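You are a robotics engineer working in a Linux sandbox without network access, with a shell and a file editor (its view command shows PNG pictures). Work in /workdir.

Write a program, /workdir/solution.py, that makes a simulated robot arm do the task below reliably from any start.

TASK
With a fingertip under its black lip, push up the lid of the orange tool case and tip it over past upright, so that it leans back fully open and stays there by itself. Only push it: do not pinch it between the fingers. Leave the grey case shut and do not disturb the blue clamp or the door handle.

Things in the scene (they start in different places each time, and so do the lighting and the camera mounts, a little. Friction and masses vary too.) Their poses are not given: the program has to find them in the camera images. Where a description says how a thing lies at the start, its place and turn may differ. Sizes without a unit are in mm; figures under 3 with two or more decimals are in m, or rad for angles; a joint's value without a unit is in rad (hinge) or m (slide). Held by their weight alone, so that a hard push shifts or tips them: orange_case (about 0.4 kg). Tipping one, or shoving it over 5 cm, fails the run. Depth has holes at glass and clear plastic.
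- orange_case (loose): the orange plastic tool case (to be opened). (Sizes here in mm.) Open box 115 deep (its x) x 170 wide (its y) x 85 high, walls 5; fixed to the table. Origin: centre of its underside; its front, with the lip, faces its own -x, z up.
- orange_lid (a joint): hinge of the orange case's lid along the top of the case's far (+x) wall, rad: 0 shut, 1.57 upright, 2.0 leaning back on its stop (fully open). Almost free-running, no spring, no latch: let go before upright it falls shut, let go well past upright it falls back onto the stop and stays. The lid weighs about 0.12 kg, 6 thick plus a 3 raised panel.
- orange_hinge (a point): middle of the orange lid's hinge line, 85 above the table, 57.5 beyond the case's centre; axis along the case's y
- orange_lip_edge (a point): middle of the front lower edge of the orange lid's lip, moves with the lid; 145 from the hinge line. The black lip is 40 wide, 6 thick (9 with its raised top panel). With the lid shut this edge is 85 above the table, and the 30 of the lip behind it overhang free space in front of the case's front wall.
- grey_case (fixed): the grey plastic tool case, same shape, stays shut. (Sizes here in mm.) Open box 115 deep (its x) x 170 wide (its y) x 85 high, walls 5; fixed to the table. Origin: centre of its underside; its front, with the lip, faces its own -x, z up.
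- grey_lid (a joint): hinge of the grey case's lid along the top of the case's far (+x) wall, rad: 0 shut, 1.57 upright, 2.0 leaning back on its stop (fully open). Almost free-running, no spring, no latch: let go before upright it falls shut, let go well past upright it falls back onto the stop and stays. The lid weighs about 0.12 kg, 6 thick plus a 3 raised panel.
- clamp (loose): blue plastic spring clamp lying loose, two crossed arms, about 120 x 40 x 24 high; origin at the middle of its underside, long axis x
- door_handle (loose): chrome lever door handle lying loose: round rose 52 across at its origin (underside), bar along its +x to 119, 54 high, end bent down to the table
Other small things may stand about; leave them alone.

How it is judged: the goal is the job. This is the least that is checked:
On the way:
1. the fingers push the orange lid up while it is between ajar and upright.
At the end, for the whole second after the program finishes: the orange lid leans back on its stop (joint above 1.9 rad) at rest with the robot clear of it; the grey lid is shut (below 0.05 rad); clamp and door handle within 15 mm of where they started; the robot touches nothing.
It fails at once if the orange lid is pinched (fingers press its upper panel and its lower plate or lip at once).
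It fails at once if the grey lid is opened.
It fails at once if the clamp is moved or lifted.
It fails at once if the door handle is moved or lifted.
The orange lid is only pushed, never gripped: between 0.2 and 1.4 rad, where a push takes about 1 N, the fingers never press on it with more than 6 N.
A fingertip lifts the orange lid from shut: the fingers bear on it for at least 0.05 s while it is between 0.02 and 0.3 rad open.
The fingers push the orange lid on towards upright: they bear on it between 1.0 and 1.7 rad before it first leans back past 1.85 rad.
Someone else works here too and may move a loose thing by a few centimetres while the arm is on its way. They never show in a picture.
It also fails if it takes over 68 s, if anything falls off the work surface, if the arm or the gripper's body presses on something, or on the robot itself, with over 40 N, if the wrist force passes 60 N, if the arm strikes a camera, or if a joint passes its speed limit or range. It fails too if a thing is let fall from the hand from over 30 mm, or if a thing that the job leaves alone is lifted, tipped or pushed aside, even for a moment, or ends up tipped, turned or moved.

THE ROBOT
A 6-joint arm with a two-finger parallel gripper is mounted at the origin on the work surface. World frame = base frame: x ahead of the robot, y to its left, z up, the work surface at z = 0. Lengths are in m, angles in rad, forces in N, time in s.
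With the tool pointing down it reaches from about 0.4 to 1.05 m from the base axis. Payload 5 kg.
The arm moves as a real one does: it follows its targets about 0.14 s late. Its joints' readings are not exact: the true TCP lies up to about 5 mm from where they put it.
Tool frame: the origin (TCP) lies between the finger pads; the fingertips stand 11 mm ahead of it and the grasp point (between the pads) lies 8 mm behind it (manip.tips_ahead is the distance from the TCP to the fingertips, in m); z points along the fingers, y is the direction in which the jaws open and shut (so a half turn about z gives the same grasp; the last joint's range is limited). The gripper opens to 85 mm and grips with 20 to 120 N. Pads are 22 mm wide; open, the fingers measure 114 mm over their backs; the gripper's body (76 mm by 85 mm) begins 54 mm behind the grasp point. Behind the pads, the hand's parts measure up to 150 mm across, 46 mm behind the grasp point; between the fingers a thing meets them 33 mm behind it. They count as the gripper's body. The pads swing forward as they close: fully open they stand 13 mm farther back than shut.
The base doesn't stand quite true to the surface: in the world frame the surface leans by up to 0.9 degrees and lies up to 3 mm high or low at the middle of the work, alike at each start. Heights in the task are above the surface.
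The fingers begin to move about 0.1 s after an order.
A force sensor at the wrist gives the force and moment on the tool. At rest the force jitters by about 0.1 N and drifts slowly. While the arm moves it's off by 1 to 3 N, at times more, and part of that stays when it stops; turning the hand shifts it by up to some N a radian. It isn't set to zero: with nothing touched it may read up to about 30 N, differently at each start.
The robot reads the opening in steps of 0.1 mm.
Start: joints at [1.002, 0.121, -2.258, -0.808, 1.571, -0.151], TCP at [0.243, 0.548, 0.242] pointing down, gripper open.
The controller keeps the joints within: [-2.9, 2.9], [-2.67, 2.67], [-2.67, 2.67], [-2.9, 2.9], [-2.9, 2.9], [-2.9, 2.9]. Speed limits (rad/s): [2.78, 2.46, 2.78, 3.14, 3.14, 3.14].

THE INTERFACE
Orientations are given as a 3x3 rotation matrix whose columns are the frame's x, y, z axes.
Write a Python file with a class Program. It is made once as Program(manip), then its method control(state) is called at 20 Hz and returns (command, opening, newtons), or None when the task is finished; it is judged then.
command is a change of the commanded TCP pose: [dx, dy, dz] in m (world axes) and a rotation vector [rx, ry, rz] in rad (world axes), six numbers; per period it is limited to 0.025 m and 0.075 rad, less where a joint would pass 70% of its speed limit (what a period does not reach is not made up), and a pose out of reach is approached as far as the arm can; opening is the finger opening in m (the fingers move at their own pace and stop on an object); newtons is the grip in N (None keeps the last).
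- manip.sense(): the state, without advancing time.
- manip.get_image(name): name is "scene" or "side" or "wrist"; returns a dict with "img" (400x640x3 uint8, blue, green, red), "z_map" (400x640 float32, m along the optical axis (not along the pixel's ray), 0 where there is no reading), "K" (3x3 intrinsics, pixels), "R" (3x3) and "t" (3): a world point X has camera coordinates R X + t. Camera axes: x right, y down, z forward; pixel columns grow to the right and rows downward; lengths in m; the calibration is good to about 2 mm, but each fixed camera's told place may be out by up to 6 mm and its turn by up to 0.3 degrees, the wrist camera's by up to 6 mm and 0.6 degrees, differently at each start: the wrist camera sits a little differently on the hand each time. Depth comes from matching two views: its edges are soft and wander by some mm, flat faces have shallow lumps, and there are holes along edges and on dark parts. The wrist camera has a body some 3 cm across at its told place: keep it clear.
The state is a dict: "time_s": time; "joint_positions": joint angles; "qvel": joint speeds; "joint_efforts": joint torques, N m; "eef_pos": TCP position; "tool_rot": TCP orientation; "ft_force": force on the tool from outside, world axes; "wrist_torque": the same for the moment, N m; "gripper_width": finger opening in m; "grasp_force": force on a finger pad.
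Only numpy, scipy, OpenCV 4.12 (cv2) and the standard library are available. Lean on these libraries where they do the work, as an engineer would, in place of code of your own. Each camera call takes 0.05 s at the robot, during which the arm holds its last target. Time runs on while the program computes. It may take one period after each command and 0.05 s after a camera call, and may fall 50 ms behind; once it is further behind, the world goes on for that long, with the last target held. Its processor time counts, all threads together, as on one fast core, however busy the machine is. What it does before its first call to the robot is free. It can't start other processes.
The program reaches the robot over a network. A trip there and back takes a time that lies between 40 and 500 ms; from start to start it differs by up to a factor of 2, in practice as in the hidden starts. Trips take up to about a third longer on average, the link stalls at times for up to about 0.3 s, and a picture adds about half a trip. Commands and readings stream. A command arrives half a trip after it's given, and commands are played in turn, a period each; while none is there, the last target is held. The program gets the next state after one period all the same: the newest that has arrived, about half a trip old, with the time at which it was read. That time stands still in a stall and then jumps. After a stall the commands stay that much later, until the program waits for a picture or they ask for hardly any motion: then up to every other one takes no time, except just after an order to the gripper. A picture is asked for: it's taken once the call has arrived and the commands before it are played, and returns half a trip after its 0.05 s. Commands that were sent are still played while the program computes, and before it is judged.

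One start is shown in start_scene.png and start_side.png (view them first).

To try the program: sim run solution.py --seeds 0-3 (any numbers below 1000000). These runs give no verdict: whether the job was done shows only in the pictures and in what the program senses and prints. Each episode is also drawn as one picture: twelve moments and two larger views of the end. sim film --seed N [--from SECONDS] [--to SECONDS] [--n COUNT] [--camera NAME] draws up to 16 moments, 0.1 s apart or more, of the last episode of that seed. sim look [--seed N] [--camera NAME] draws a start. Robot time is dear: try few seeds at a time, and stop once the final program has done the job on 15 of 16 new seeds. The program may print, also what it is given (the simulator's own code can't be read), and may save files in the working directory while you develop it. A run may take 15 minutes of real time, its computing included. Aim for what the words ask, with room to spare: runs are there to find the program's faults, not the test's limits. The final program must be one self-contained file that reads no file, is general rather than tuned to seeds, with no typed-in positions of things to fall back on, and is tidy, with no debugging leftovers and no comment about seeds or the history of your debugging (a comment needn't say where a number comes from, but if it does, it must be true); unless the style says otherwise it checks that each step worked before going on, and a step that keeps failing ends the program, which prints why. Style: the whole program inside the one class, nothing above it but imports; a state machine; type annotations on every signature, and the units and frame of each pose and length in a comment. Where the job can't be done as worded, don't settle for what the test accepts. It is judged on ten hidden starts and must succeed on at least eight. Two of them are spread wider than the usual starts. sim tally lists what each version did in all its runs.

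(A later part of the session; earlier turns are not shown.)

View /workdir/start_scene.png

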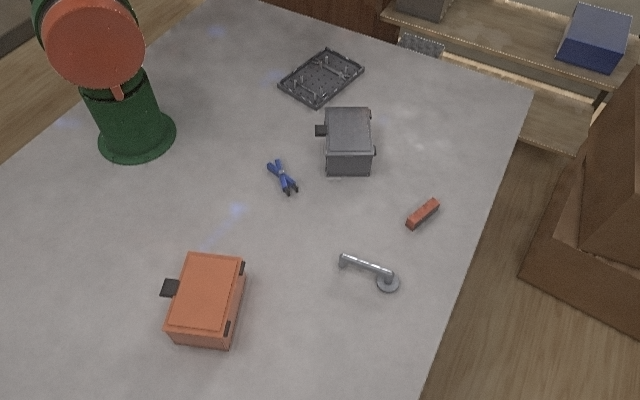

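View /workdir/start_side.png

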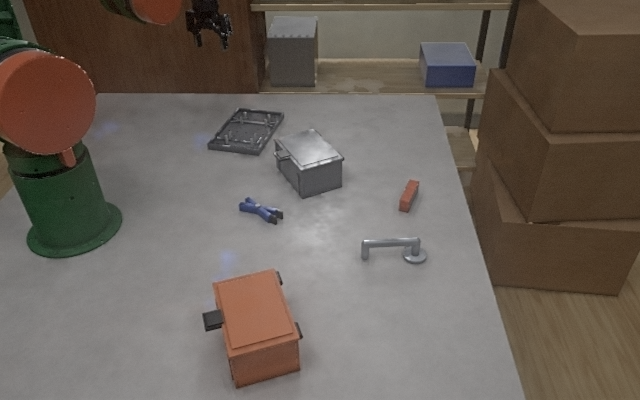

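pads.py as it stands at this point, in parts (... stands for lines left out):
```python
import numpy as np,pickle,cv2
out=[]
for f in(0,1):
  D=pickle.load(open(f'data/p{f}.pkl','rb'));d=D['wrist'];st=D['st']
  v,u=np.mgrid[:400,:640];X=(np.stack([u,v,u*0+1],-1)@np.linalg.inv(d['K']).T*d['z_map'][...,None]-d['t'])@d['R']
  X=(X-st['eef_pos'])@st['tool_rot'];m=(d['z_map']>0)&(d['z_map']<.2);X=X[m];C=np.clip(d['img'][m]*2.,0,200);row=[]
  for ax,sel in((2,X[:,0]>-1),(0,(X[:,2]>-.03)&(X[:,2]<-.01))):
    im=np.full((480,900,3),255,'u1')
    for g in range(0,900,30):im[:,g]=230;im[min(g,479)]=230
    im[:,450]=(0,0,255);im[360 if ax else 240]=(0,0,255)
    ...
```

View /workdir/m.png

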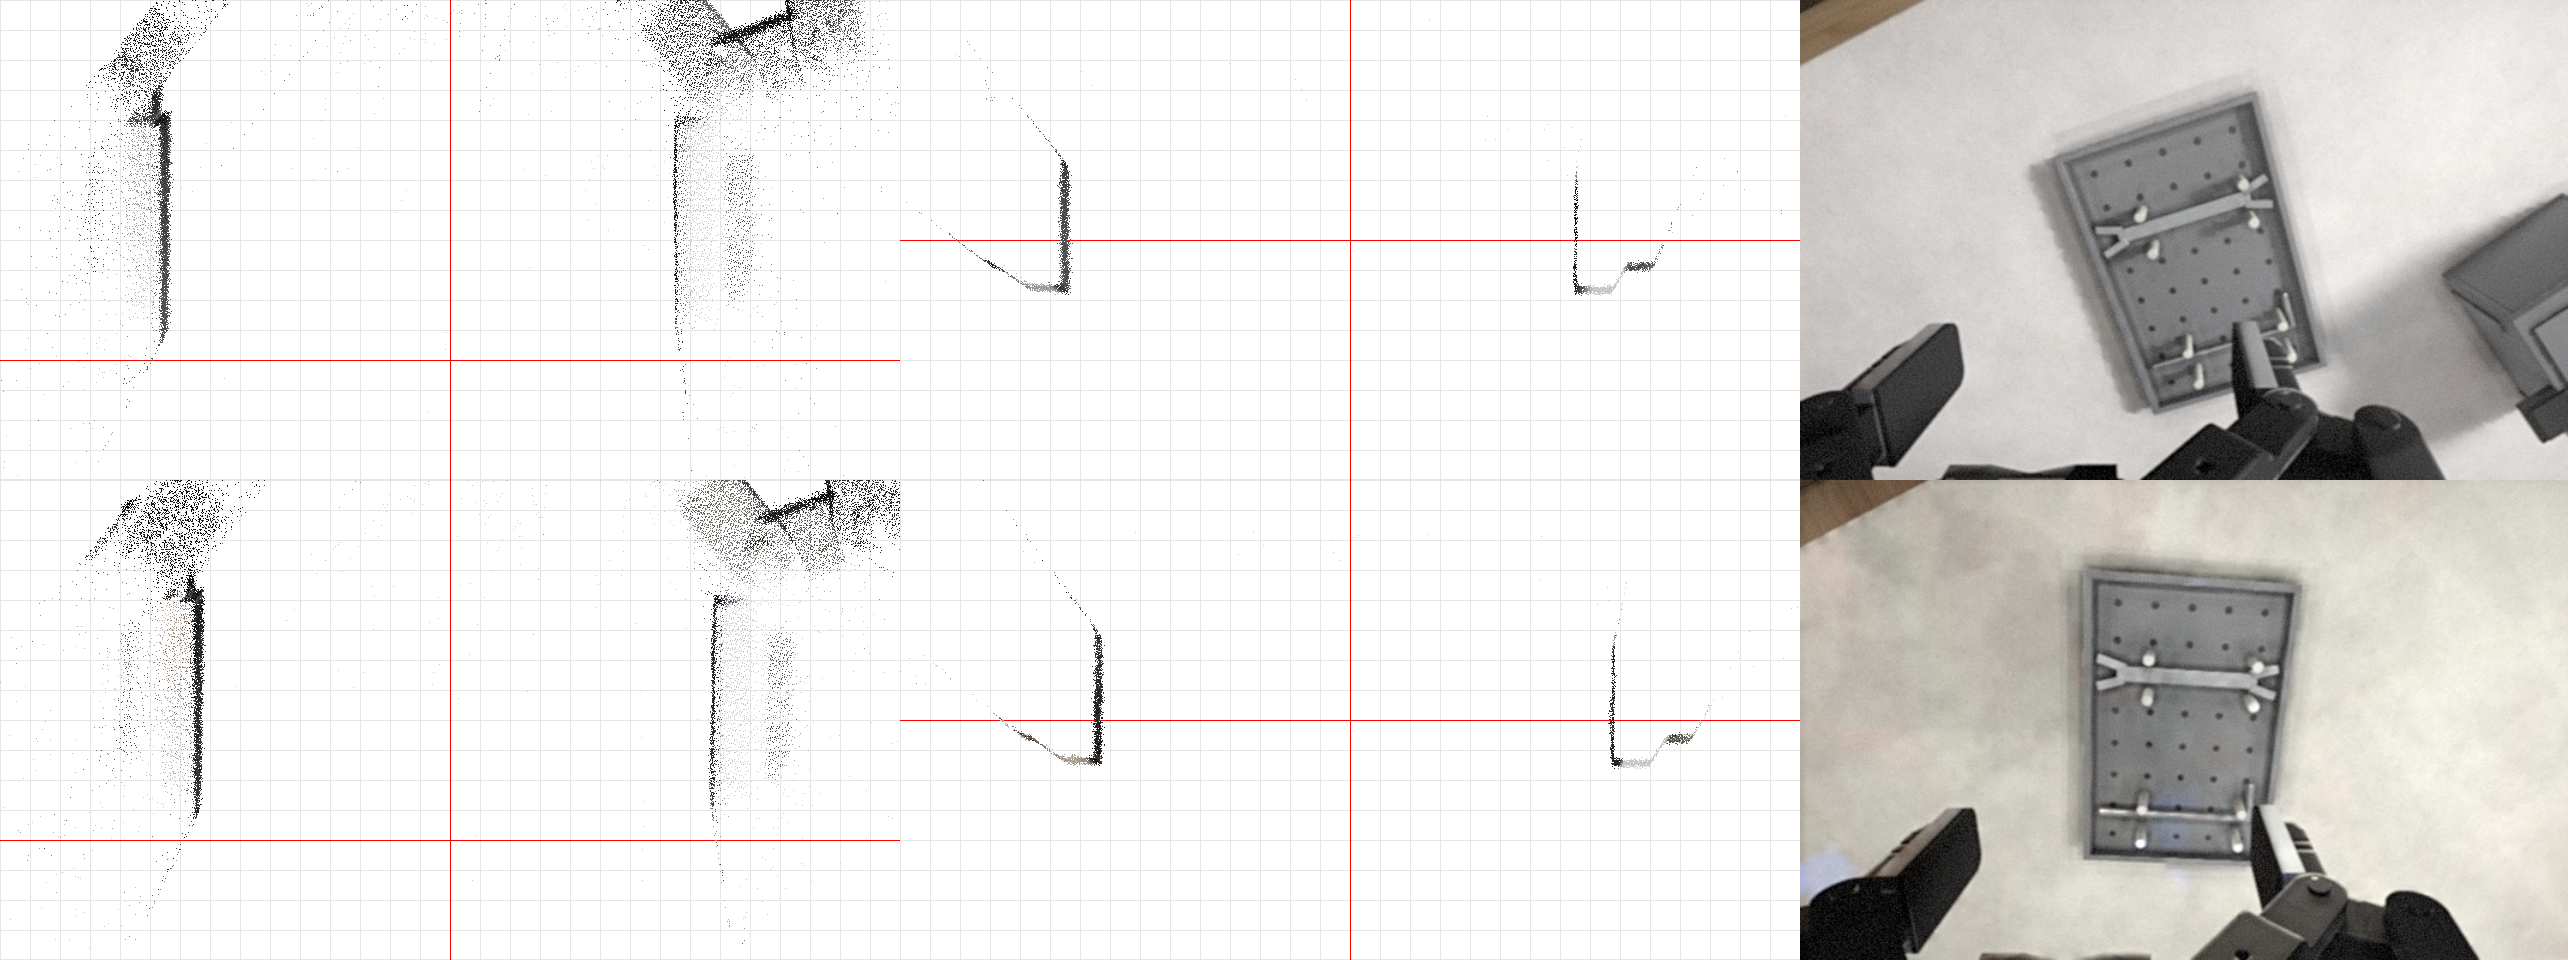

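```bash
cd /workdir; cat > solution.py <<'E'
from collections import deque
from typing import Any, Callable, Optional

import cv2
import numpy as np
from scipy.optimize import least_squares
from scipy.spatial import cKDTree
from scipy.spatial.transform import Rotation


class Program:
    """Pushes the lid of the orange case open with one finger pad.

    The jaws stay wide open. The hand is tilted sideways, along the hinge, slides its lower
    pad under the lip and carries it round the hinge until the lid falls onto its stop.
    (Tilting the hand head-on would fold the arm into its own base.)

    Lengths are in m, angles in rad, forces in N, times in s. A pose is a 4x4 matrix. Frames:
      world  the robot's base, z up
      tool   origin at the TCP, z along the fingers, y along the jaws
      case   origin at the middle of the case's underside, x towards the hinge, z up
    A posture is (side, lean): the fingers point along side * y of the case, and the hand
    leans towards the hinge by lean (rad).
    """

    PERIOD = 0.05  # s
    OPENING = 0.085  # m between the pads
    GRIP = 20.0  # N

    # The case; m, case frame.
    CASE_HALF = np.array([0.0575, 0.085])  # half size in x, y
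    HINGE = np.array([0.0575, 0.0, 0.085])
    LIP_FRONT = -0.0875  # x
    LIP_HALF_WIDTH = 0.020  # y
    PLATE_TOP = 0.091  # z of the shut lid's rim
    PANEL_TOP = 0.094  # z of its raised panel

    # The open hand; m, tool frame.
    PAD_HALF_WIDTH = 0.011  # x
    PAD_TIP = -0.002  # z
    PAD_CONTACT = -0.020  # z at which the lip rests on the pad
    HAND_BALLS = np.array([  # x, y, z, radius of balls that cover the hand and its camera
        [0, 0.050, -0.012, 0.014], [0, 0.053, -0.033, 0.016], [0, 0.060, -0.055, 0.019],
        [0, -0.050, -0.012, 0.014], [0, -0.053, -0.033, 0.016], [0, -0.060, -0.055, 0.019],
        [0, 0.040, -0.080, 0.025], [0, -0.040, -0.080, 0.025], [0.070, 0.023, -0.130, 0.022],
        [0, 0, -0.115, 0.048], [0, 0, -0.170, 0.048], [0, 0, -0.220, 0.050], [0, 0, -0.270, 0.050]])

    # The arm; m.
    SHOULDER_HEIGHT = 0.349  # joint 2 above the base
    WRIST_OFFSET = 0.0903  # joint 5's axis, left of the arm's plane
    WRIST_LINK = 0.2575  # joint 4 to the wrist centre
    HAND_LENGTH = 0.2205  # wrist centre to TCP
    FOLDED_REACH = 0.1935  # joint 2 to joint 4 with the elbow at its limit
    COLUMN_RADIUS = 0.085  # of the base
    HOUSING_RADIUS = 0.060  # of joint 4

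    # The motion.
    TILT = 1.0  # rad of the fingers from straight down
    PUSH_RADIUS = 0.129  # m from the hinge to the pad's edge
    CHECK_ANGLE = 0.35  # rad of the lid at which the lift is checked
    RELEASE_ANGLE = 1.80  # rad up to which the pad follows the lid
    TRAVEL_HEIGHT = 0.28  # m, world z of the TCP
    TRAVEL_RADIUS = 0.62  # m, least distance of the TCP from the base axis at the end of travel
    # Stations of the pad's edge, from where it touches the shut lip; m, case frame, side = +1.
    STATIONS = {"view": (0.030, -0.030, 0.130), "above": (0.0, -0.030, 0.050),
                "beside": (0.0, -0.030, -0.010), "under": (0.0, 0.0, -0.010)}
    BUMP_FORCE = 6.0  # N of change in wrist force that stops a guarded move
    MAX_SETBACKS = 4
    TIME_LIMIT = 64.0  # s

    def __init__(self, manip: Any) -> None:
        self.manip = manip
        self.step: Optional[Callable] = self.calibrate  # runs once the arm is at rest
        self.state: dict = {}
        self.commands: deque = deque()
        self.target: Optional[np.ndarray] = None  # TCP pose after the queued commands, world
        self.waited = 0  # periods since the last queued command
        self.guard: Optional[np.ndarray] = None  # wrist force before a guarded move, N, world
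        self.setbacks = 0
        self.camera_shift = np.zeros(3)  # correction to the wrist camera's points, m, tool
        self.hand_pixels = np.zeros((400, 640), bool)  # where the wrist camera sees the hand
        self.table = np.eye(4)  # pose of the work surface, world
        self.clutter = np.empty((0, 3))  # points on things to stay clear of, m, world
        self.case = np.eye(4)  # pose of the orange case, world
        self.posture = (1, 0.0)

    # ---------------------------------------------------------------- state machine

    def control(self, state: dict) -> Optional[tuple]:
        """Plays the queued motion, waits for the arm to rest, then runs the next step."""
        self.state = state
        if self.target is None:
            self.target = self.tcp()
        if state["time_s"] > self.TIME_LIMIT:
            return self.give_up("out of time")
        if self.guard is not None and np.linalg.norm(state["ft_force"] - self.guard) > self.BUMP_FORCE:
            self.halt()
            self.step = self.setback("the hand bumped into something", self.withdraw)
        if not self.commands and self.at_rest():
            self.guard = None
            self.step = self.step and self.step()
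        if self.step is None:
            return None
        self.waited = 0 if self.commands else self.waited + 1
        command = self.commands.popleft() if self.commands else np.zeros(6)
        return command, self.OPENING, self.GRIP

    def calibrate(self) -> Optional[Callable]:
        """Finds the wrist camera's mounting error from where it sees the open pads."""
        shot = self.manip.get_image("wrist")
        depth = shot["z_map"]
        near = cv2.medianBlur(((depth > 0) & (depth < 0.17)).astype(np.uint8), 5)
        self.hand_pixels = cv2.dilate(near, np.ones((15, 15), np.uint8)) > 0
        points = self.into(self.tcp(), self.unproject(shot)[(near > 0) & (depth > 0)])  # m, tool
        half_gap = self.state["gripper_width"] / 2
        x, y, z = points.T
        pads = (np.abs(x) < 0.02) & (np.abs(np.abs(y) - half_gap) < 0.012)
        middle = pads & (np.abs(z - self.PAD_CONTACT) < 0.010)
        faces = middle & (np.abs(x) < 0.004) & (y < 0)  # the inner face turned to the camera
        if faces.sum() < 50:
            return self.setback("the wrist camera does not see the pads", self.calibrate)
        face_y = np.median(y[faces])
        tip_z = np.percentile(z[pads & (np.abs(y - face_y) < 0.001) & (z > -0.03)], 99.5)
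        seen = np.array([np.percentile(x[middle], 95), face_y, tip_z])
        self.camera_shift = np.array([self.PAD_HALF_WIDTH, -half_gap, self.PAD_TIP]) - seen
        if np.linalg.norm(self.camera_shift) > 0.014:
            return self.setback("the pads are not where they should be", self.calibrate)
        return self.survey

    def survey(self) -> Optional[Callable]:
        """Finds the table, the case and the other things with the fixed cameras."""
        views = [self.view(name) for name in ("scene", "side")]
        self.table = self.fit_table(np.vstack([view["points"] for view in views]))
        found = [fit for fit in map(self.find_case, views) if fit is not None]
        if not found:
            return self.setback("no shut orange case is in sight", self.survey)
        self.case = min(found, key=lambda fit: fit[1])[0]
        self.clutter = self.find_clutter(views)
        return self.travel()

    def travel(self) -> Optional[Callable]:
        """Chooses a posture and brings the hand over the lip."""
        postures = [(side, lean) for side in (-1, 1) for lean in (0.0, 0.12, 0.24)]
        self.posture = max(postures, key=lambda p: min(self.room(p), 0.03) - 0.06 * p[1] - 0.001 * p[0])
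        if self.room(self.posture) < 0.0:
            return self.give_up("the arm has no room on either side of the lip")
        goal = self.station("view", self.posture)
        self.move_to(self.raised(self.target), 0.15)
        self.swing_to(self.raised(goal), 0.30)
        self.move_to(goal, 0.15)
        return self.sight

    def sight(self) -> Optional[Callable]:
        """Measures the case with the wrist camera; someone may have moved it meanwhile."""
        if self.remeasure() is None:
            return self.setback("the wrist camera does not find the lid", self.withdraw)
        if self.room(self.posture) < 0.0:
            return self.setback("the case has moved out of this posture's reach", self.travel)
        self.move_to(self.station("above", self.posture), 0.08)
        return self.aim

    def aim(self) -> Optional[Callable]:
        """Measures again from close by, then lowers the pad beside the lip."""
        shift = self.remeasure()
        if shift is None or shift > 0.008:
            self.move_to(self.station("view", self.posture), 0.08)
            return self.setback("the lid is not where it was", self.sight)
        self.move_to(self.station("above", self.posture), 0.04)
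        self.move_to(self.station("beside", self.posture), 0.04)
        self.guard = self.state["ft_force"]
        return self.lift

    def lift(self) -> Optional[Callable]:
        """Slides the pad under the lip and raises the lid a little."""
        shift = self.remeasure()
        if shift is None or shift > 0.008:
            return self.setback("the lip is not beside the pad", self.withdraw)
        self.move_to(self.station("beside", self.posture), 0.03)
        self.move_to(self.station("under", self.posture), 0.03)
        self.move_to(self.push_pose(0.0, self.posture), 0.02)
        self.push(0.0, self.CHECK_ANGLE)
        self.guard = self.state["ft_force"]
        return self.tip_over

    def tip_over(self) -> Optional[Callable]:
        """Checks that the lid came up with the pad, then pushes it past upright."""
        angle = self.lid_angle(["wrist"])
        if angle is None or abs(angle - self.CHECK_ANGLE) > 0.15:
            return self.setback("the lid did not come up with the pad", self.withdraw)
        self.push(self.CHECK_ANGLE, self.RELEASE_ANGLE)
        self.guard = self.state["ft_force"]
        return self.retreat

    def retreat(self) -> Optional[Callable]:
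        """Takes the hand up and away from the lid."""
        self.move_to(self.parting_pose(self.posture), 0.08)
        return self.verify

    def verify(self) -> Optional[Callable]:
        """Checks that the lid leans on its stop."""
        angle = self.lid_angle(["scene", "side", "wrist"])
        if angle is None:
            return self.setback("the lid is not in sight", self.verify)
        if angle < 1.9:
            return self.setback(f"the lid stands at {angle:.2f} rad", self.travel)
        print(f"Done: the lid leans back at {angle:.2f} rad.")
        return None

    def withdraw(self) -> Optional[Callable]:
        """Lowers the lid if it rests on the pad, and backs out for a fresh start."""
        contact = self.into(self.case, self.out_of(self.target, self.pad_edge(self.posture[0])))
        back, _, up = contact - self.HINGE  # m, case frame
        angle = float(np.arctan2(up, -back))
        if abs(np.hypot(back, up) - self.PUSH_RADIUS) < 0.005 and abs(contact[1]) < 0.025 and angle > 0:
            seen = self.lid_angle(["wrist"])
            if seen is not None and abs(seen - angle) < 0.2:
                self.push(angle, 0.0)
                self.move_to(self.station("under", self.posture), 0.03)
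        for offset in ((0.0, -0.03 * self.posture[0], 0.0), (0.0, 0.0, 0.06)):  # m, case frame
            self.move_to(self.pose(self.target[:3, :3], self.target[:3, 3] + self.case[:3, :3] @ offset), 0.05)
        self.move_to(self.raised(self.target), 0.15)
        return self.survey

    def setback(self, reason: str, retry: Callable) -> Optional[Callable]:
        """Counts a failed step and returns the step that repairs it, while tries are left."""
        self.setbacks += 1
        if self.setbacks > self.MAX_SETBACKS:
            return self.give_up(reason)
        print(f"Trying again: {reason}.")
        return retry

    @staticmethod
    def give_up(reason: str) -> None:
        print(f"Giving up: {reason}.")

    # ---------------------------------------------------------------- motion

    def at_rest(self) -> bool:
        """Whether the arm stands still, at its target or for so long that it will get no nearer."""
        error = self.difference(self.tcp(), self.target)
        arrived = np.linalg.norm(error[:3]) < 0.0015 and np.linalg.norm(error[3:]) < 0.01
        if np.abs(self.state["qvel"]).max() > 0.01 or (not arrived and self.waited < 40):
            return False
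        if not arrived:
            self.target = self.tcp()
        return True

    def halt(self) -> None:
        """Drops the commands that have not been sent."""
        while self.commands:
            command = self.commands.pop()
            turn = Rotation.from_rotvec(-command[3:]).as_matrix()
            self.target = self.pose(turn @ self.target[:3, :3], self.target[:3, 3] - command[:3])
        self.guard = None

    def follow(self, path: Callable[[float], np.ndarray], duration: float) -> None:
        """Queues a path of world TCP poses over 0..1, easing in and out."""
        for u in np.linspace(0.0, 1.0, max(4, int(duration / self.PERIOD)) + 1)[1:]:
            pose = path(u * u * (3 - 2 * u))
            self.commands.append(self.difference(self.target, pose))
            self.target = pose

    def move_to(self, goal: np.ndarray, speed: float) -> None:
        """Queues a straight move to a world TCP pose at a mean speed in m/s."""
        start, change = self.target, self.difference(self.target, goal)

        def path(u: float) -> np.ndarray:
            turn = Rotation.from_rotvec(u * change[3:]).as_matrix()
            return self.pose(turn @ start[:3, :3], start[:3, 3] + u * change[:3])

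        self.follow(path, max(np.linalg.norm(change[:3]) / speed, np.linalg.norm(change[3:]) / 0.5))

    def swing_to(self, goal: np.ndarray, speed: float) -> None:
        """Queues a move round the base axis to a world TCP pose at a mean speed in m/s."""
        start = self.target
        sweep = np.arctan2(goal[1, 3], goal[0, 3]) - np.arctan2(start[1, 3], start[0, 3])
        change = self.difference(start, self.yawed(-sweep) @ goal)

        def path(u: float) -> np.ndarray:
            turn = Rotation.from_rotvec(u * change[3:]).as_matrix()
            return self.yawed(u * sweep) @ self.pose(turn @ start[:3, :3], start[:3, 3] + u * change[:3])

        distance = np.linalg.norm(goal[:3, 3] - start[:3, 3])
        self.follow(path, max(distance / speed, np.linalg.norm(change[3:]) / 0.45))

    def push(self, start: float, end: float) -> None:
        """Queues the pad's arc round the hinge between two lid angles (rad)."""
        self.follow(lambda u: self.push_pose(start + u * (end - start), self.posture), abs(end - start) / 0.28)

    # ---------------------------------------------------------------- planning

    def pad_edge(self, side: int) -> np.ndarray:
        """The point of the lower pad that carries the lip; m, tool frame."""
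        return np.array([self.PAD_HALF_WIDTH, side * self.OPENING / 2, self.PAD_CONTACT])

    def push_pose(self, angle: float, posture: tuple) -> np.ndarray:
        """World TCP pose that holds the lid at an angle; the hand leans after the rising lid."""
        side, lean = posture
        lean += 0.3 * max(0.0, angle - 0.5)
        turn = Rotation.from_euler("YX", [lean, np.pi + side * self.TILT]).as_matrix()
        contact = self.HINGE + [-self.PUSH_RADIUS * np.cos(angle), -side * self.LIP_HALF_WIDTH,
                                self.PUSH_RADIUS * np.sin(angle)]  # m, case frame
        return self.case @ self.pose(turn, contact - turn @ self.pad_edge(side))

    def station(self, name: str, posture: tuple) -> np.ndarray:
        """World TCP pose of a station on the way to the lip."""
        side, lean = posture
        offset = np.array(self.STATIONS[name]) * [1, side, 1]
        offset[2] -= (self.PAD_HALF_WIDTH * 2) * np.sin(lean)  # a leaning pad's other edge is higher
        pose = self.push_pose(0.0, posture)
        pose[:3, 3] += self.case[:3, :3] @ offset
        return pose

    def parting_pose(self, posture: tuple) -> np.ndarray:
        """World TCP pose clear of the open lid."""
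        pose = self.push_pose(self.RELEASE_ANGLE, posture)
        pose[:3, 3] += self.case[:3, :3] @ [-0.03, 0.0, 0.08]
        return pose

    def raised(self, pose: np.ndarray) -> np.ndarray:
        """A world TCP pose taken up and out to where the hand can turn and travel freely."""
        radius = np.linalg.norm(pose[:2, 3])
        place = pose[:2, 3] * max(1.0, self.TRAVEL_RADIUS / radius)
        return self.pose(pose[:3, :3], np.append(place, max(pose[2, 3], self.TRAVEL_HEIGHT)))

    def room(self, posture: tuple) -> float:
        """Least gap (m) to the elbow's limit, the base, the table and the clutter over the job."""
        poses = [self.station(name, posture) for name in self.STATIONS]
        poses += [self.push_pose(angle, posture) for angle in np.linspace(0.0, self.RELEASE_ANGLE, 10)]
        gaps, balls = [], []
        for pose in poses + [self.parting_pose(posture)]:
            fingers = pose[:3, 2]
            wrist = pose[:3, 3] - self.HAND_LENGTH * fingers  # m, world
            heading = np.arctan2(wrist[1], wrist[0]) - np.arcsin(self.WRIST_OFFSET / np.linalg.norm(wrist[:2]))
            ahead, left, up = self.yawed(heading)[:3, :3].T
            link = np.cross(fingers, left)
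            joint4 = wrist - self.WRIST_LINK * link / np.linalg.norm(link)  # m, world
            gaps += [np.hypot(joint4 @ ahead, joint4 @ up - self.SHOULDER_HEIGHT) - self.FOLDED_REACH,
                     joint4 @ ahead - self.COLUMN_RADIUS - self.HOUSING_RADIUS,
                     joint4 @ up - self.HOUSING_RADIUS - 0.01]
            centres = np.vstack([np.linspace(joint4, joint4 - 0.14 * left, 4), np.linspace(joint4, wrist, 6)])
            balls += [np.c_[centres, np.full(len(centres), self.HOUSING_RADIUS)],
                      np.c_[self.out_of(pose, self.HAND_BALLS[:, :3]), self.HAND_BALLS[:, 3]]]
        if len(self.clutter):
            balls = np.vstack(balls)
            gaps.append(np.min(cKDTree(self.clutter).query(balls[:, :3])[0] - balls[:, 3]))
        return float(min(gaps))

    # ---------------------------------------------------------------- perception

    def view(self, name: str) -> dict:
        """Takes a picture: its points and its eye (m, world), their colours and their pixels."""
        shot = self.manip.get_image(name)
        points, eye = self.unproject(shot), -shot["R"].T @ shot["t"]
        valid = shot["z_map"] > 0
        if name == "wrist":
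            shift = self.state["tool_rot"] @ self.camera_shift
            points, eye, valid = points + shift, eye + shift, valid & ~self.hand_pixels
        depth = cv2.medianBlur(shot["z_map"], 3)
        smooth = cv2.morphologyEx(depth, cv2.MORPH_GRADIENT, np.ones((3, 3), np.uint8)) < 0.02
        valid &= (points[..., 2] > -0.05) & (points[..., 2] < 0.3)
        return {"points": points[valid], "eye": eye, "colours": shot["img"][valid].astype(float),
                "smooth": smooth[valid], "valid": valid}

    @staticmethod
    def unproject(shot: dict) -> np.ndarray:
        """The world point (m) of every pixel."""
        depth = shot["z_map"]
        to_world = np.c_[shot["R"].T, -shot["R"].T @ shot["t"]]
        rows, columns = np.indices(depth.shape, dtype=np.float32)
        scaled = np.dstack([columns * depth, rows * depth, depth])
        return cv2.transform(scaled, np.c_[to_world[:, :3] @ np.linalg.inv(shot["K"]), to_world[:, 3]])

    def fit_table(self, points: np.ndarray) -> np.ndarray:
        """World pose of the work surface, fitted to world points (m)."""
        points = points[::40]
        points = points[(np.abs(points[:, 2]) < 0.03) & (np.linalg.norm(points[:, :2], axis=1) < 1.0)]
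        terms = np.c_[points[:, :2], np.ones(len(points))]
        slope_x, slope_y, height = least_squares(
            lambda plane: terms @ plane - points[:, 2], np.zeros(3), loss="soft_l1", f_scale=0.002).x
        return self.pose(Rotation.from_rotvec([slope_y, -slope_x, 0.0]).as_matrix(), np.array([0.0, 0.0, height]))

    def orange_lid(self, view: dict) -> Optional[np.ndarray]:
        """Which of a view's points form the largest orange patch at the height of a shut lid."""
        height = self.into(self.table, view["points"])[:, 2]
        blue, _, red = view["colours"].T
        warmth = red / (blue + 1.0)
        on_table = np.abs(height) < 0.015
        if on_table.any():
            warmth /= np.median(warmth[on_table])
        mask = np.zeros(view["valid"].shape, np.uint8)
        mask[view["valid"]] = np.abs(height - self.PANEL_TOP) < 0.012
        patches = cv2.connectedComponents(mask, connectivity=4)[1][view["valid"]]
        votes = np.bincount(patches[(patches > 0) & (warmth > 1.2)], minlength=1)
        return patches == votes.argmax() if votes.max() > 300 else None

    def find_case(self, view: dict, near: Optional[np.ndarray] = None) -> Optional[tuple]:
        """World pose of the shut orange case and the share of points that contradict it.

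        The lid's outline must hold the points seen at lid height and none of the places where
        the camera looks past the lid. near is a world pose to start from.
        """
        lid = self.orange_lid(view)
        if lid is None:
            return None
        points, eye = self.into(self.table, view["points"]), self.into(self.table, view["eye"])
        top = np.median(points[lid & view["smooth"], 2])  # m above the table
        inside = points[lid & (np.abs(points[:, 2] - top) < 0.005), :2]
        rim = top - (self.PANEL_TOP - self.PLATE_TOP)
        past = points[points[:, 2] < rim - 0.005]
        outside = eye[:2] + (past[:, :2] - eye[:2]) * (rim - eye[2]) / (past[:, 2:] - eye[2])
        centre = np.median(inside, axis=0)
        outside = outside[np.linalg.norm(outside - centre, axis=1) < 0.18]
        places = np.vstack([inside, outside])  # m, table plane
        signs = np.r_[np.ones(len(inside)), -np.ones(len(outside))]

        def misses(guess: np.ndarray, chosen: np.ndarray) -> np.ndarray:
            return np.maximum(signs[chosen] * self.outline_distance(guess, places[chosen]), 0.0)

        def refine(guess: np.ndarray, chosen: np.ndarray, scale: float) -> Any:
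            return least_squares(misses, guess, args=(chosen[::len(chosen) // 2500 + 1],), loss="soft_l1",
                                 f_scale=scale, x_scale=[1, 1, 10], ftol=1e-4, max_nfev=25)

        if near is None:
            yaw = np.radians(cv2.minAreaRect(inside.astype(np.float32))[2])
            guesses = [np.append(centre, yaw + quarter * np.pi / 2) for quarter in range(4)]
        else:
            start = np.linalg.inv(self.table) @ near
            guesses = [np.append(start[:2, 3], np.arctan2(start[1, 0], start[0, 0]))]
        best = min((refine(guess, np.arange(len(places)), 0.004) for guess in guesses), key=lambda fit: fit.cost).x
        border = np.flatnonzero(np.abs(self.outline_distance(best, places)) < 0.006)
        if len(border) < 100:
            return None
        best = refine(best, border, 0.001).x
        misfit = np.count_nonzero(misses(best, np.arange(len(places))) > 0.004) / len(inside)
        case = self.table @ self.pose(self.yawed(best[2])[:3, :3], np.append(best[:2], top - self.PANEL_TOP))
        x, y, z = self.into(case, view["points"][lid]).T
        on_lip = (x < -self.CASE_HALF[0] - 0.006) & (x > self.LIP_FRONT) & (np.abs(y) < self.LIP_HALF_WIDTH)
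        if misfit > 0.05 or on_lip.sum() < 20:
            return None
        case[2, 3] += np.median(z[on_lip]) - self.PANEL_TOP
        return case, misfit

    def outline_distance(self, guess: np.ndarray, places: np.ndarray) -> np.ndarray:
        """Signed distance (m) of places from the outline of a lid at (x, y, yaw), table plane."""
        local = (places - guess[:2]) @ self.yawed(guess[2])[:2, :2]
        plate = np.abs(local) - self.CASE_HALF
        lip = np.abs(local - [self.LIP_FRONT / 2, 0.0]) - [-self.LIP_FRONT / 2, self.LIP_HALF_WIDTH]
        return np.minimum(np.maximum(*plate.T), np.maximum(*lip.T))

    def remeasure(self) -> Optional[float]:
        """Updates the case's pose from the wrist camera; returns how far the lip shifted (m)."""
        fit = self.find_case(self.view("wrist"), self.case)
        if fit is None:
            return None
        lip = np.array([self.LIP_FRONT, 0.0, self.HINGE[2]])  # m, case frame
        shift = np.linalg.norm(self.out_of(fit[0], lip) - self.out_of(self.case, lip))
        self.case = fit[0]
        return float(shift)

    def find_clutter(self, views: list) -> np.ndarray:
        """World points (m), one per filled 1 cm cell, of all but the robot and the orange case."""
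        points = np.vstack([view["points"][view["smooth"]] for view in views])
        height = self.into(self.table, points)[:, 2]
        points = points[(height > 0.015) & (height < 0.16)]
        radius = np.linalg.norm(points[:, :2], axis=1)
        others = self.outline_distance(np.zeros(3), self.into(self.case, points)[:, :2]) > 0.02
        cells, counts = np.unique(np.round(points[others & (radius > 0.13) & (radius < 1.1)] * 100),
                                  axis=0, return_counts=True)
        return cells[counts >= 4] / 100

    def lid_angle(self, cameras: list) -> Optional[float]:
        """The lid's angle (rad): that of the slab through the hinge that holds the most points."""
        views = [self.view(name) for name in cameras]
        points = np.vstack([view["points"][view["smooth"] & (view["colours"][:, 2] > 1.2 * view["colours"][:, 0])]
                            for view in views])
        x, y, z = (self.into(self.case, points) - self.HINGE).T  # m from the hinge, case axes
        swept = (np.abs(y) < 0.07) & (np.abs(np.hypot(x, z) - 0.075) < 0.025)
        x, z = x[swept], z[swept]
        angles = np.arange(-0.1, 2.2, 0.02)
        middle = (self.PANEL_TOP - self.HINGE[2]) / 2
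        counts = np.array([np.count_nonzero((np.abs(x * np.sin(a) + z * np.cos(a) - middle) < middle + 0.002)
                                            & (z * np.sin(a) > x * np.cos(a))) for a in angles])
        if counts.max() < 100:
            return None
        return float(np.median(angles[counts > 0.8 * counts.max()]))

    # ---------------------------------------------------------------- poses

    def tcp(self) -> np.ndarray:
        """The measured TCP pose, world."""
        return self.pose(self.state["tool_rot"], self.state["eef_pos"])

    @staticmethod
    def pose(rotation: np.ndarray, position: np.ndarray) -> np.ndarray:
        pose = np.eye(4)
        pose[:3, :3], pose[:3, 3] = rotation, position
        return pose

    @classmethod
    def yawed(cls, angle: float) -> np.ndarray:
        """The pose turned about z by an angle (rad)."""
        return cls.pose(Rotation.from_rotvec([0.0, 0.0, angle]).as_matrix(), np.zeros(3))

    @staticmethod
    def into(frame: np.ndarray, points: np.ndarray) -> np.ndarray:
        """World points (m) in the frame with the given world pose."""
        return (points - frame[:3, 3]) @ frame[:3, :3]

    @staticmethod
    def out_of(frame: np.ndarray, points: np.ndarray) -> np.ndarray:
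        """Points (m) of the frame with the given world pose, in the world."""
        return points @ frame[:3, :3].T + frame[:3, 3]

    @staticmethod
    def difference(start: np.ndarray, end: np.ndarray) -> np.ndarray:
        """The shift (m) and rotation vector (rad) from one pose to another, world axes."""
        turn = Rotation.from_matrix(end[:3, :3] @ start[:3, :3].T)
        return np.r_[end[:3, 3] - start[:3, 3], turn.as_rotvec()]
E
cat > off.py <<'E'
import pickle,time,numpy as np
from solution import Program
class M:
    def __init__(s,d):s.d=d
    def get_image(s,n):return s.d[n]
for f in range(6):
    d=pickle.load(open(f'data/p{f}.pkl','rb'));p=Program(M(d));p.state=d['st'];p.target=p.tcp()
    if 'wrist' in d:p.calibrate();print('shift',p.camera_shift.round(4))
    t=time.process_time();r=p.survey();print(f,r and r.__name__,round(time.process_time()-t,2),p.posture,len(p.commands)*.05,np.abs(p.commands).max(0).round(3),[round(p.room((s,l)),3) for s in(-1,1) for l in(0,.12,.24)])
    for n in('scene','side'):
        c=p.find_case(p.view(n));print('  ',c and (c[0][:3,3].round(4),np.degrees(np.arctan2(c[0][1,0],c[0][0,0])).round(1),round(c[1],4)),p.lid_angle([n]))
E
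OMP_NUM_THREADS=1 python3 off.py
```

```text
shift [0.0025 0.0049 0.0013]
0 sight 0.32 (1, 0.0) 3.9000000000000004 [0.015 0.022 0.011 0.021 0.023 0.018] [-0.047, -0.041, -0.036, 0.187, 0.184, 0.173]
   (array([ 0.5234, -0.1182, -0.0062]), np.float64(32.6), np.float64(0.0003)) 0.07000000000000003
   (array([ 0.5223, -0.1208, -0.0057]), np.float64(31.2), np.float64(0.0)) 0.060000000000000026
shift [ 0.0036 -0.0006  0.0022]
1 sight 0.28 (-1, 0.0) 3.1500000000000004 [0.012 0.014 0.011 0.028 0.015 0.044] [0.094, 0.094, 0.093, 0.019, 0.025, 0.03]
   (array([0.6019, 0.0972, 0.0074]), np.float64(-22.1), np.float64(0.0004)) 0.15000000000000005
   (array([0.6012, 0.096 , 0.    ]), np.float64(-21.6), np.float64(0.0)) 0.09000000000000004
2 sight 0.37 (1, 0.0) 3.9000000000000004 [0.015 0.024 0.011 0.024 0.021 0.026] [0.005, 0.021, 0.021, 0.176, 0.172, 0.166]
   (array([ 0.5163, -0.1423, -0.0024]), np.float64(13.4), np.float64(0.0)) 0.07000000000000003
   (array([ 0.5134, -0.1402,  0.001 ]), np.float64(12.8), np.float64(0.0)) 0.10000000000000003
3 sight 0.41 (-1, 0.0) 4.0 [0.015 0.024 0.011 0.024 0.016 0.039] [0.029, 0.044, 0.066, 0.123, 0.147, 0.172]
   (array([ 0.4929, -0.2274, -0.0015]), np.float64(-19.5), np.float64(0.0008)) 0.07000000000000003
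   (array([ 0.4878, -0.228 ,  0.0018]), np.float64(-19.3), np.float64(0.0015)) 0.10000000000000003
4 sight 0.31 (-1, 0.0) 3.0 [0.01  0.009 0.011 0.027 0.018 0.035] [0.183, 0.183, 0.184, 0.034, 0.045, 0.064]
   (array([0.5654, 0.2698, 0.0031]), np.float64(-2.8), np.float64(0.0024)) 0.04000000000000001
   (array([ 0.5629,  0.2659, -0.    ]), np.float64(-2.5), np.float64(0.0063)) 0.030000000000000013
5 sight 0.33 (1, 0.0) 4.4 [0.012 0.02  0.011 0.016 0.021 0.008] [-0.073, -0.075, -0.079, 0.132, 0.119, 0.107]
   (array([ 0.5291, -0.1845, -0.0034]), np.float64(52.0), np.float64(0.0011)) 0.14000000000000004
   (array([ 0.5231, -0.1792, -0.0094]), np.float64(51.7), np.float64(0.0)) 0.09000000000000004
```

```bash
cd /workdir; python3 - <<'E'
s=open('solution.py').read()
s=s.replace("self.raised(goal), 0.30","self.raised(goal), 0.25").replace("distance = np.linalg.norm(goal[:3, 3] - start[:3, 3])","distance = abs(sweep) * np.linalg.norm(start[:2, 3]) + np.linalg.norm(change[:3])")
s=s.replace("min(self.room(p), 0.03) - 0.06 * p[1]","min(self.room(p), 0.05) - 0.12 * p[1]")
open('solution.py','w').write(s)
E
cat > tail.txt <<'E'

import pickle as _pk, os as _os
_Base = Program
class _M:
    def __init__(s,m,p): s.m=m; s.p=p; s.shots=[]
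    def get_image(s,n):
        d=s.m.get_image(n); s.shots.append((n,s.p.step.__name__,s.p.state,d,s.p.case.copy())); return d
class Program(_Base):
    def __init__(s,m):
        super().__init__(_M(m,s)); s.log=[]
    def control(s,st):
        a=s.step; s.log.append((st,a.__name__))
        r=super().control(st)
        if s.step!=a:
            c=s.case
            print('%5.1f %-9s case %s yaw %.1f %s q %s'%(st['time_s'],a.__name__,(c[:3,3]*1000).round(1),np.degrees(np.arctan2(c[1,0],c[0,0])),s.posture,st['joint_positions'].round(2)))
        if r is None:
            Q=np.abs([l[0]['joint_positions'] for l in s.log]).max(0); print('qmax',Q.round(2),'camshift',(s.camera_shift*1000).round(1))
            _pk.dump((s.manip.shots,s.log,s.case,s.table,s.camera_shift,s.hand_pixels,s.posture),open('data/r%d.pkl'%len([f for f in _os.listdir('data') if f[0]=='r']),'wb'))
        return r
    def lid_angle(s,c):
        a=super().lid_angle(c); print('      lid',a); return a
E
cat solution.py tail.txt > dbg.py; sim run dbg.py --seeds 0-1
```

```text
seed 0: ran (24.1 s, 0.12 s of it while the program computed)
  peaks (forces smoothed over 0.04 s; joint_speed as a share of its limit): {'wrist_N': 2.31, 'joint_speed': 0.26}
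  printed:
      0.0 calibrate case [0. 0. 0.] yaw 0.0 (1, 0.0) q [ 1.    0.12 -2.26 -0.81  1.57 -0.15]
      0.3 survey    case [ 6.005e+02  9.540e+01 -2.000e-01] yaw -21.3 (-1, 0.0) q [ 1.    0.12 -2.26 -0.81  1.57 -0.15]
      5.5 sight     case [599.7 104.4  -3.6] yaw -21.5 (-1, 0.0) q [ 0.3   0.34 -1.74  0.26  0.87  0.96]
      7.5 aim       case [599.1 103.1  -3.4] yaw -21.7 (-1, 0.0) q [ 0.35  0.42 -1.84  0.1   0.9   1.  ]
     10.0 lift      case [598.9 102.5  -3.1] yaw -21.4 (-1, 0.0) q [ 0.35  0.53 -1.87 -0.03  0.9   1.  ]
          lid 0.40000000000000013
     13.8 tip_over  case [598.9 102.5  -3.1] yaw -21.4 (-1, 0.0) q [ 0.3   0.4  -1.92  0.02  0.87  0.96]
     19.8 retreat   case [598.9 102.5  -3.1] yaw -21.4 (-1, 0.0) q [ 0.14  0.65 -1.26  0.53  0.9   0.61]
          lid 1.9400000000000004
    Done: the lid leans back at 1.94 rad.
     21.3 verify    case [598.9 102.5  -3.1] yaw -21.4 (-1, 0.0) q [ 0.16  0.54 -1.23  0.68  0.91  0.62]
    qmax [1.01 0.65 2.26 0.81 1.57 1.  ] camshift [ 3.6 -0.6  2. ]
seed 1: ran (23.57 s, 0.13 s of it while the program computed)
  peaks (forces smoothed over 0.04 s; joint_speed as a share of its limit): {'wrist_N': 2.24, 'joint_speed': 0.3}
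  printed:
      0.0 calibrate case [0. 0. 0.] yaw 0.0 (1, 0.0) q [ 1.    0.12 -2.26 -0.81  1.57 -0.15]
      0.3 survey    case [ 523.7 -118.3   -5.9] yaw 32.3 (1, 0.0) q [ 1.    0.12 -2.26 -0.81  1.57 -0.15]
      6.3 sight     case [ 521.4 -114.8   -2.7] yaw 31.5 (1, 0.0) q [-0.63  0.36 -1.65  0.55  1.89 -1.37]
      8.1 aim       case [ 520.5 -116.1   -2.9] yaw 32.0 (1, 0.0) q [-0.67  0.41 -1.79  0.36  1.86 -1.38]
     10.5 lift      case [ 520.3 -117.1   -3.3] yaw 31.6 (1, 0.0) q [-0.68  0.5  -1.83  0.23  1.86 -1.39]
          lid 0.3800000000000001
     14.0 tip_over  case [ 520.3 -117.1   -3.3] yaw 31.6 (1, 0.0) q [-0.65  0.37 -1.87  0.32  1.88 -1.37]
     19.8 retreat   case [ 520.3 -117.1   -3.3] yaw 31.6 (1, 0.0) q [-0.38  0.56 -1.36  0.69  1.92 -0.92]
          lid 1.9600000000000004
    Done: the lid leans back at 1.96 rad.
     21.2 verify    case [ 520.3 -117.1   -3.3] yaw 31.6 (1, 0.0) q [-0.42  0.46 -1.3   0.85  1.89 -0.94]
    qmax [1.01 0.56 2.26 0.85 1.94 1.39] camshift [2.5 4.9 1. ]
seed 0 drawn, picture: /workdir/pics/film_9_0.png
seed 1 drawn, picture: /workdir/pics/film_9_1.png
2 run
```

View /workdir/pics/film_9_0.png

```bash
cd /workdir; cat > show.py <<'E'
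import pickle,sys,cv2,numpy as np
rows=[]
for f in sys.argv[1:]:
    shots,log,case,table,sh,hp,post=pickle.load(open(f'data/r{f}.pkl','rb'))
    W=[s for s in shots if s[0]=='wrist'][1:];ims=[]
    for i,(n,step,st,d,c) in enumerate(W):
        c=W[min(i+1,len(W)-1)][4];im=np.clip(d['img']*1.3,0,255).astype('u1')
        o=np.array([[57.5,85],[-57.5,85],[-57.5,20],[-87.5,20],[-87.5,-20],[-57.5,-20],[-57.5,-85],[57.5,-85]])/1000
        X=np.c_[o,np.full(8,.091)]@c[:3,:3].T+c[:3,3]-st['tool_rot']@sh
        u=(X@d['R'].T+d['t'])@d['K'].T
        if step in('sight','aim','lift'):cv2.polylines(im,[(u[:,:2]/u[:,2:]).astype('i4')],True,(0,255,0))
        cv2.putText(im,step,(5,20),0,.7,(255,0,0),2);ims.append(im)
    ims=(ims+[im*0]*5)[:5];rows.append(np.vstack(ims))
cv2.imwrite('m.png',np.hstack(rows))
E
python3 show.py 0 1; sim film --seed 1 --from 10 --to 21 --n 12 --camera side
```

View /workdir/m.png

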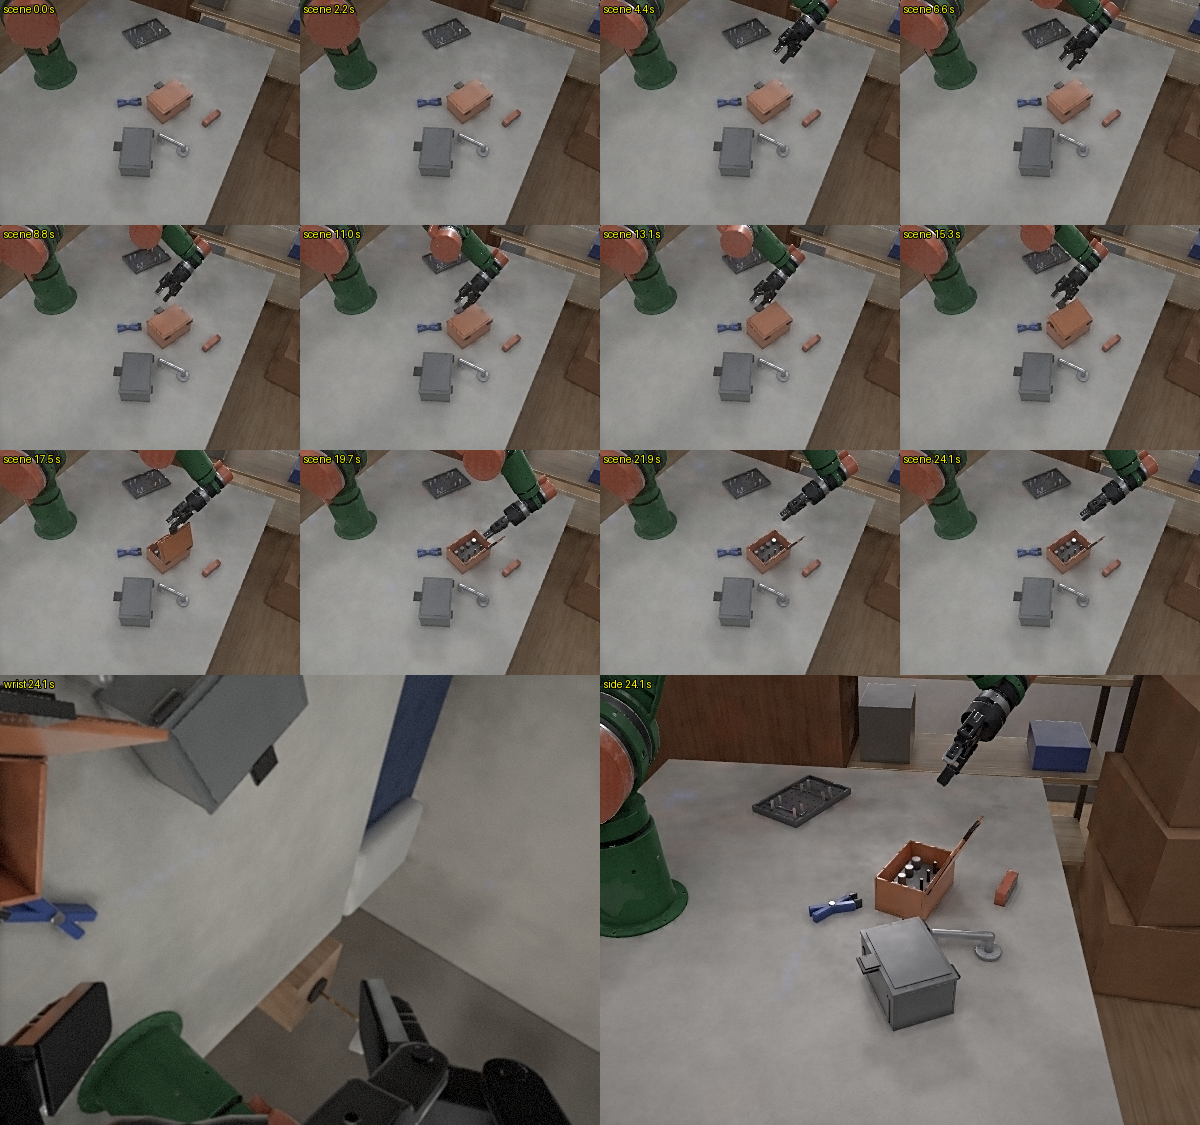

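```text
picture: /workdir/pics/part_0_1.png
```

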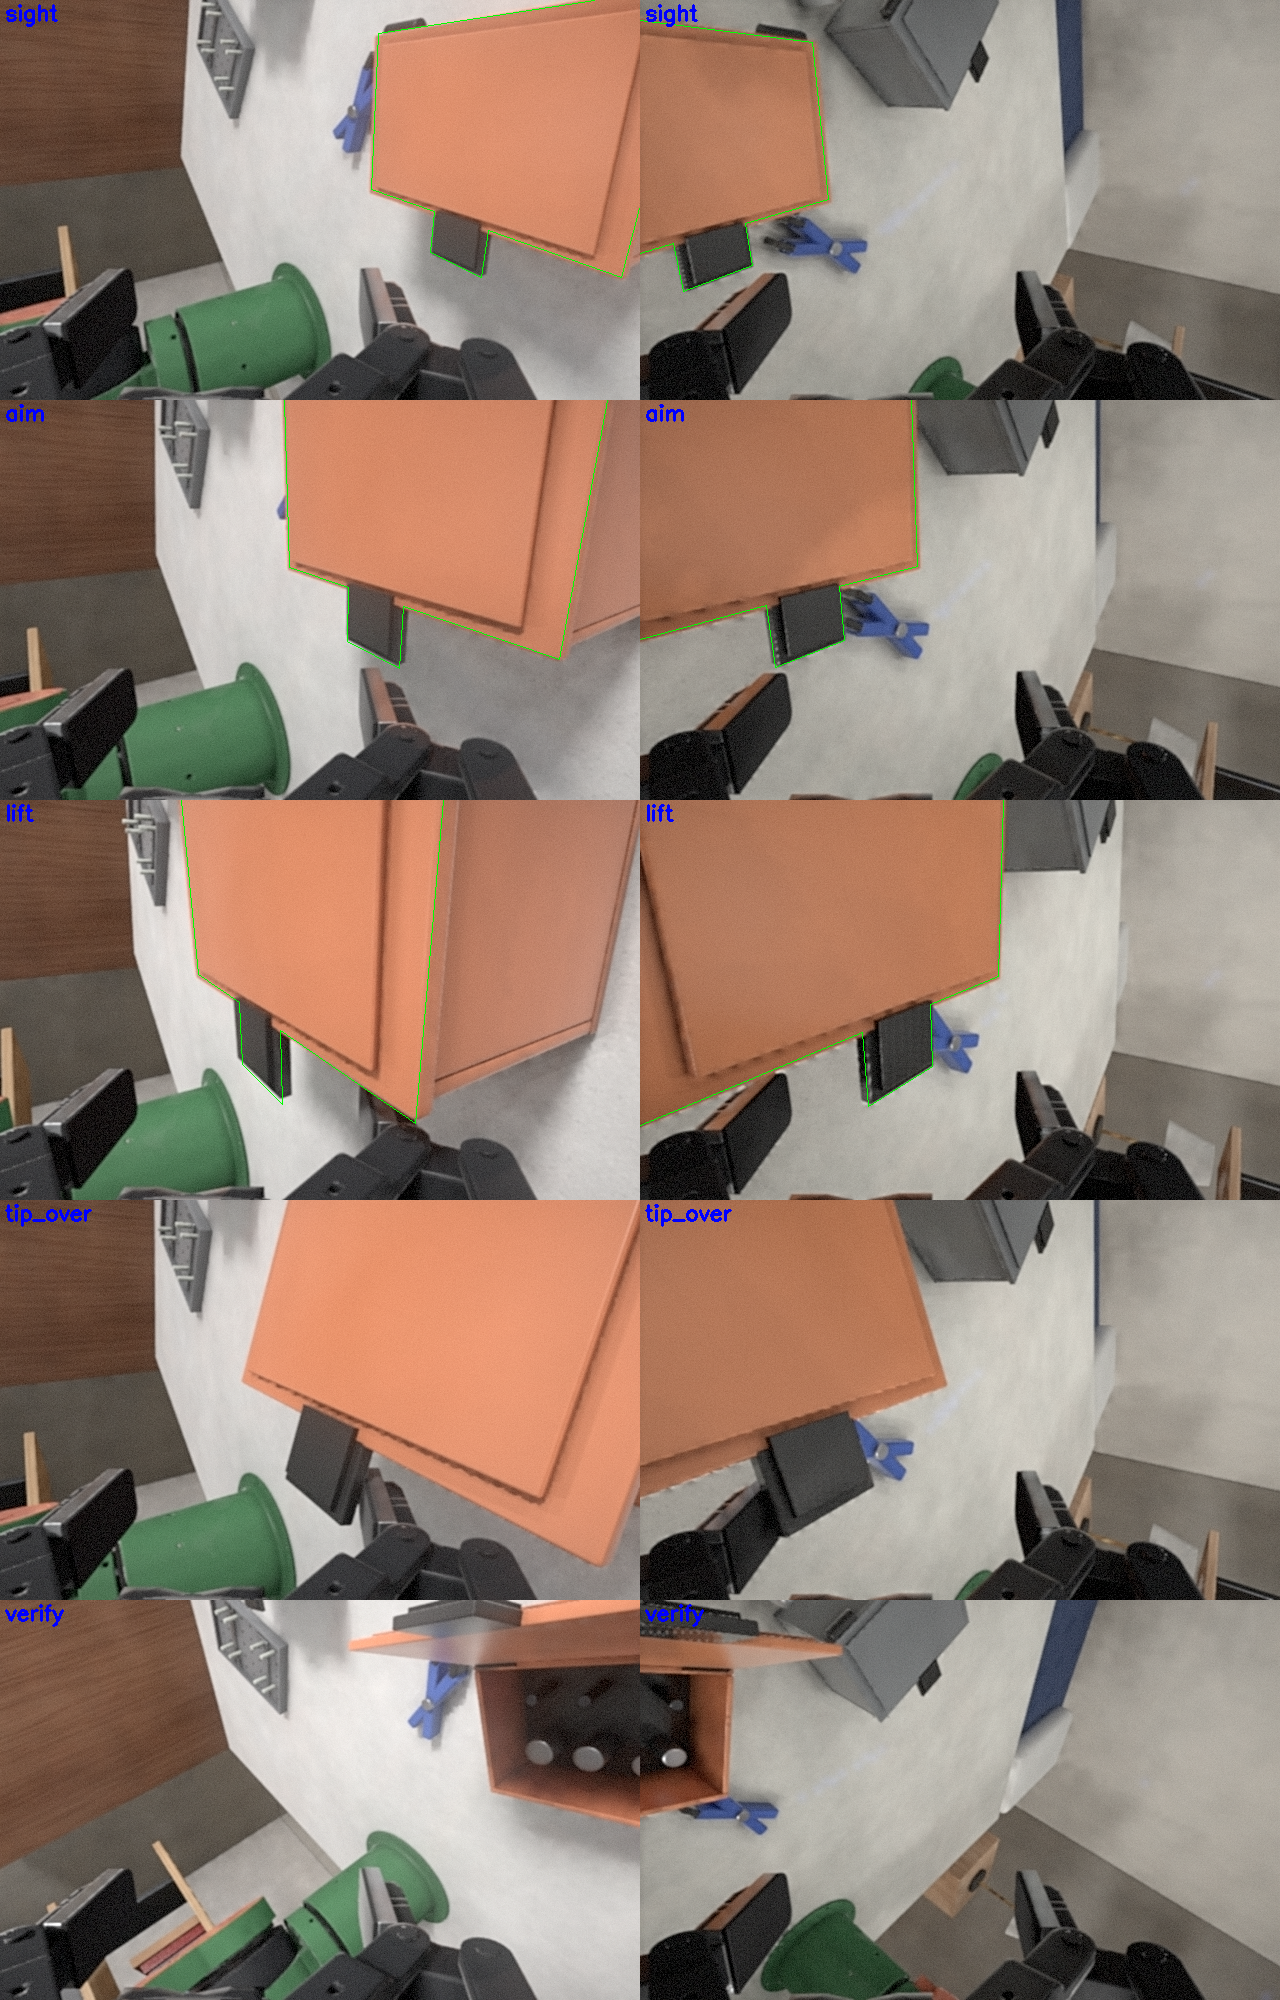

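View /workdir/pics/part_0_1.png

```bash
cd /workdir; cat > force.py <<'E'
import pickle,sys,numpy as np
for f in sys.argv[1:]:
    log=pickle.load(open(f'data/r{f}.pkl','rb'))[1];out=[];last=None
    for st,n in log:
        if n!=last: out.append([n,0,0]);b=st['ft_force'];last=n
        out[-1][1]=max(out[-1][1],round(float(np.linalg.norm(st['ft_force']-b)),1));out[-1][2]=max(out[-1][2],round(float(st['grasp_force']),1))
    print(f,[tuple(o) for o in out[2:]])
E
python3 force.py 0 1; sim tally
```

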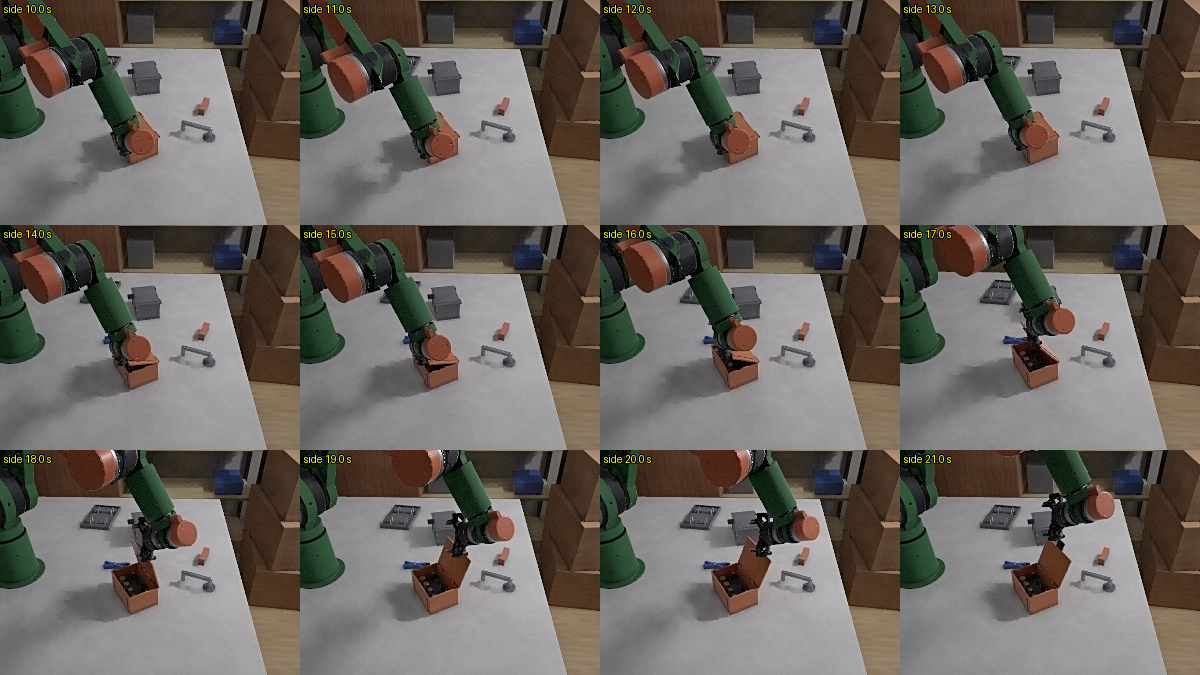

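```text
0 [('sight', 3.5, 0), ('aim', 0.9, 0), ('lift', 0.9, 0), ('tip_over', 1.5, 0.3), ('retreat', 1.5, 0.3), ('verify', 1.6, 0)]
1 [('sight', 2.5, 0), ('aim', 1.3, 0), ('lift', 0.9, 0), ('tip_over', 1.2, 0.3), ('retreat', 1.2, 0.3), ('verify', 1.2, 0)]
version 1, probe.py: 2 runs, on seeds 0-1; peak wrist force 0 N, highest fall 0 mm, largest shift of a thing to be left alone 0 mm
version 2, probe2.py: 1 runs, on seeds 0; peak wrist force 2 N, highest fall 0 mm, largest shift of a thing to be left alone 0 mm
version 3, probe.py: 4 runs, on seeds 5,13,28,35; peak wrist force 0 N, highest fall 0 mm, largest shift of a thing to be left alone 0 mm
version 4, dbg.py: 2 runs, on seeds 0-1; peak wrist force 2 N, highest fall 0 mm, largest shift of a thing to be left alone 0 mm
The program as it stands hasn't run.
```

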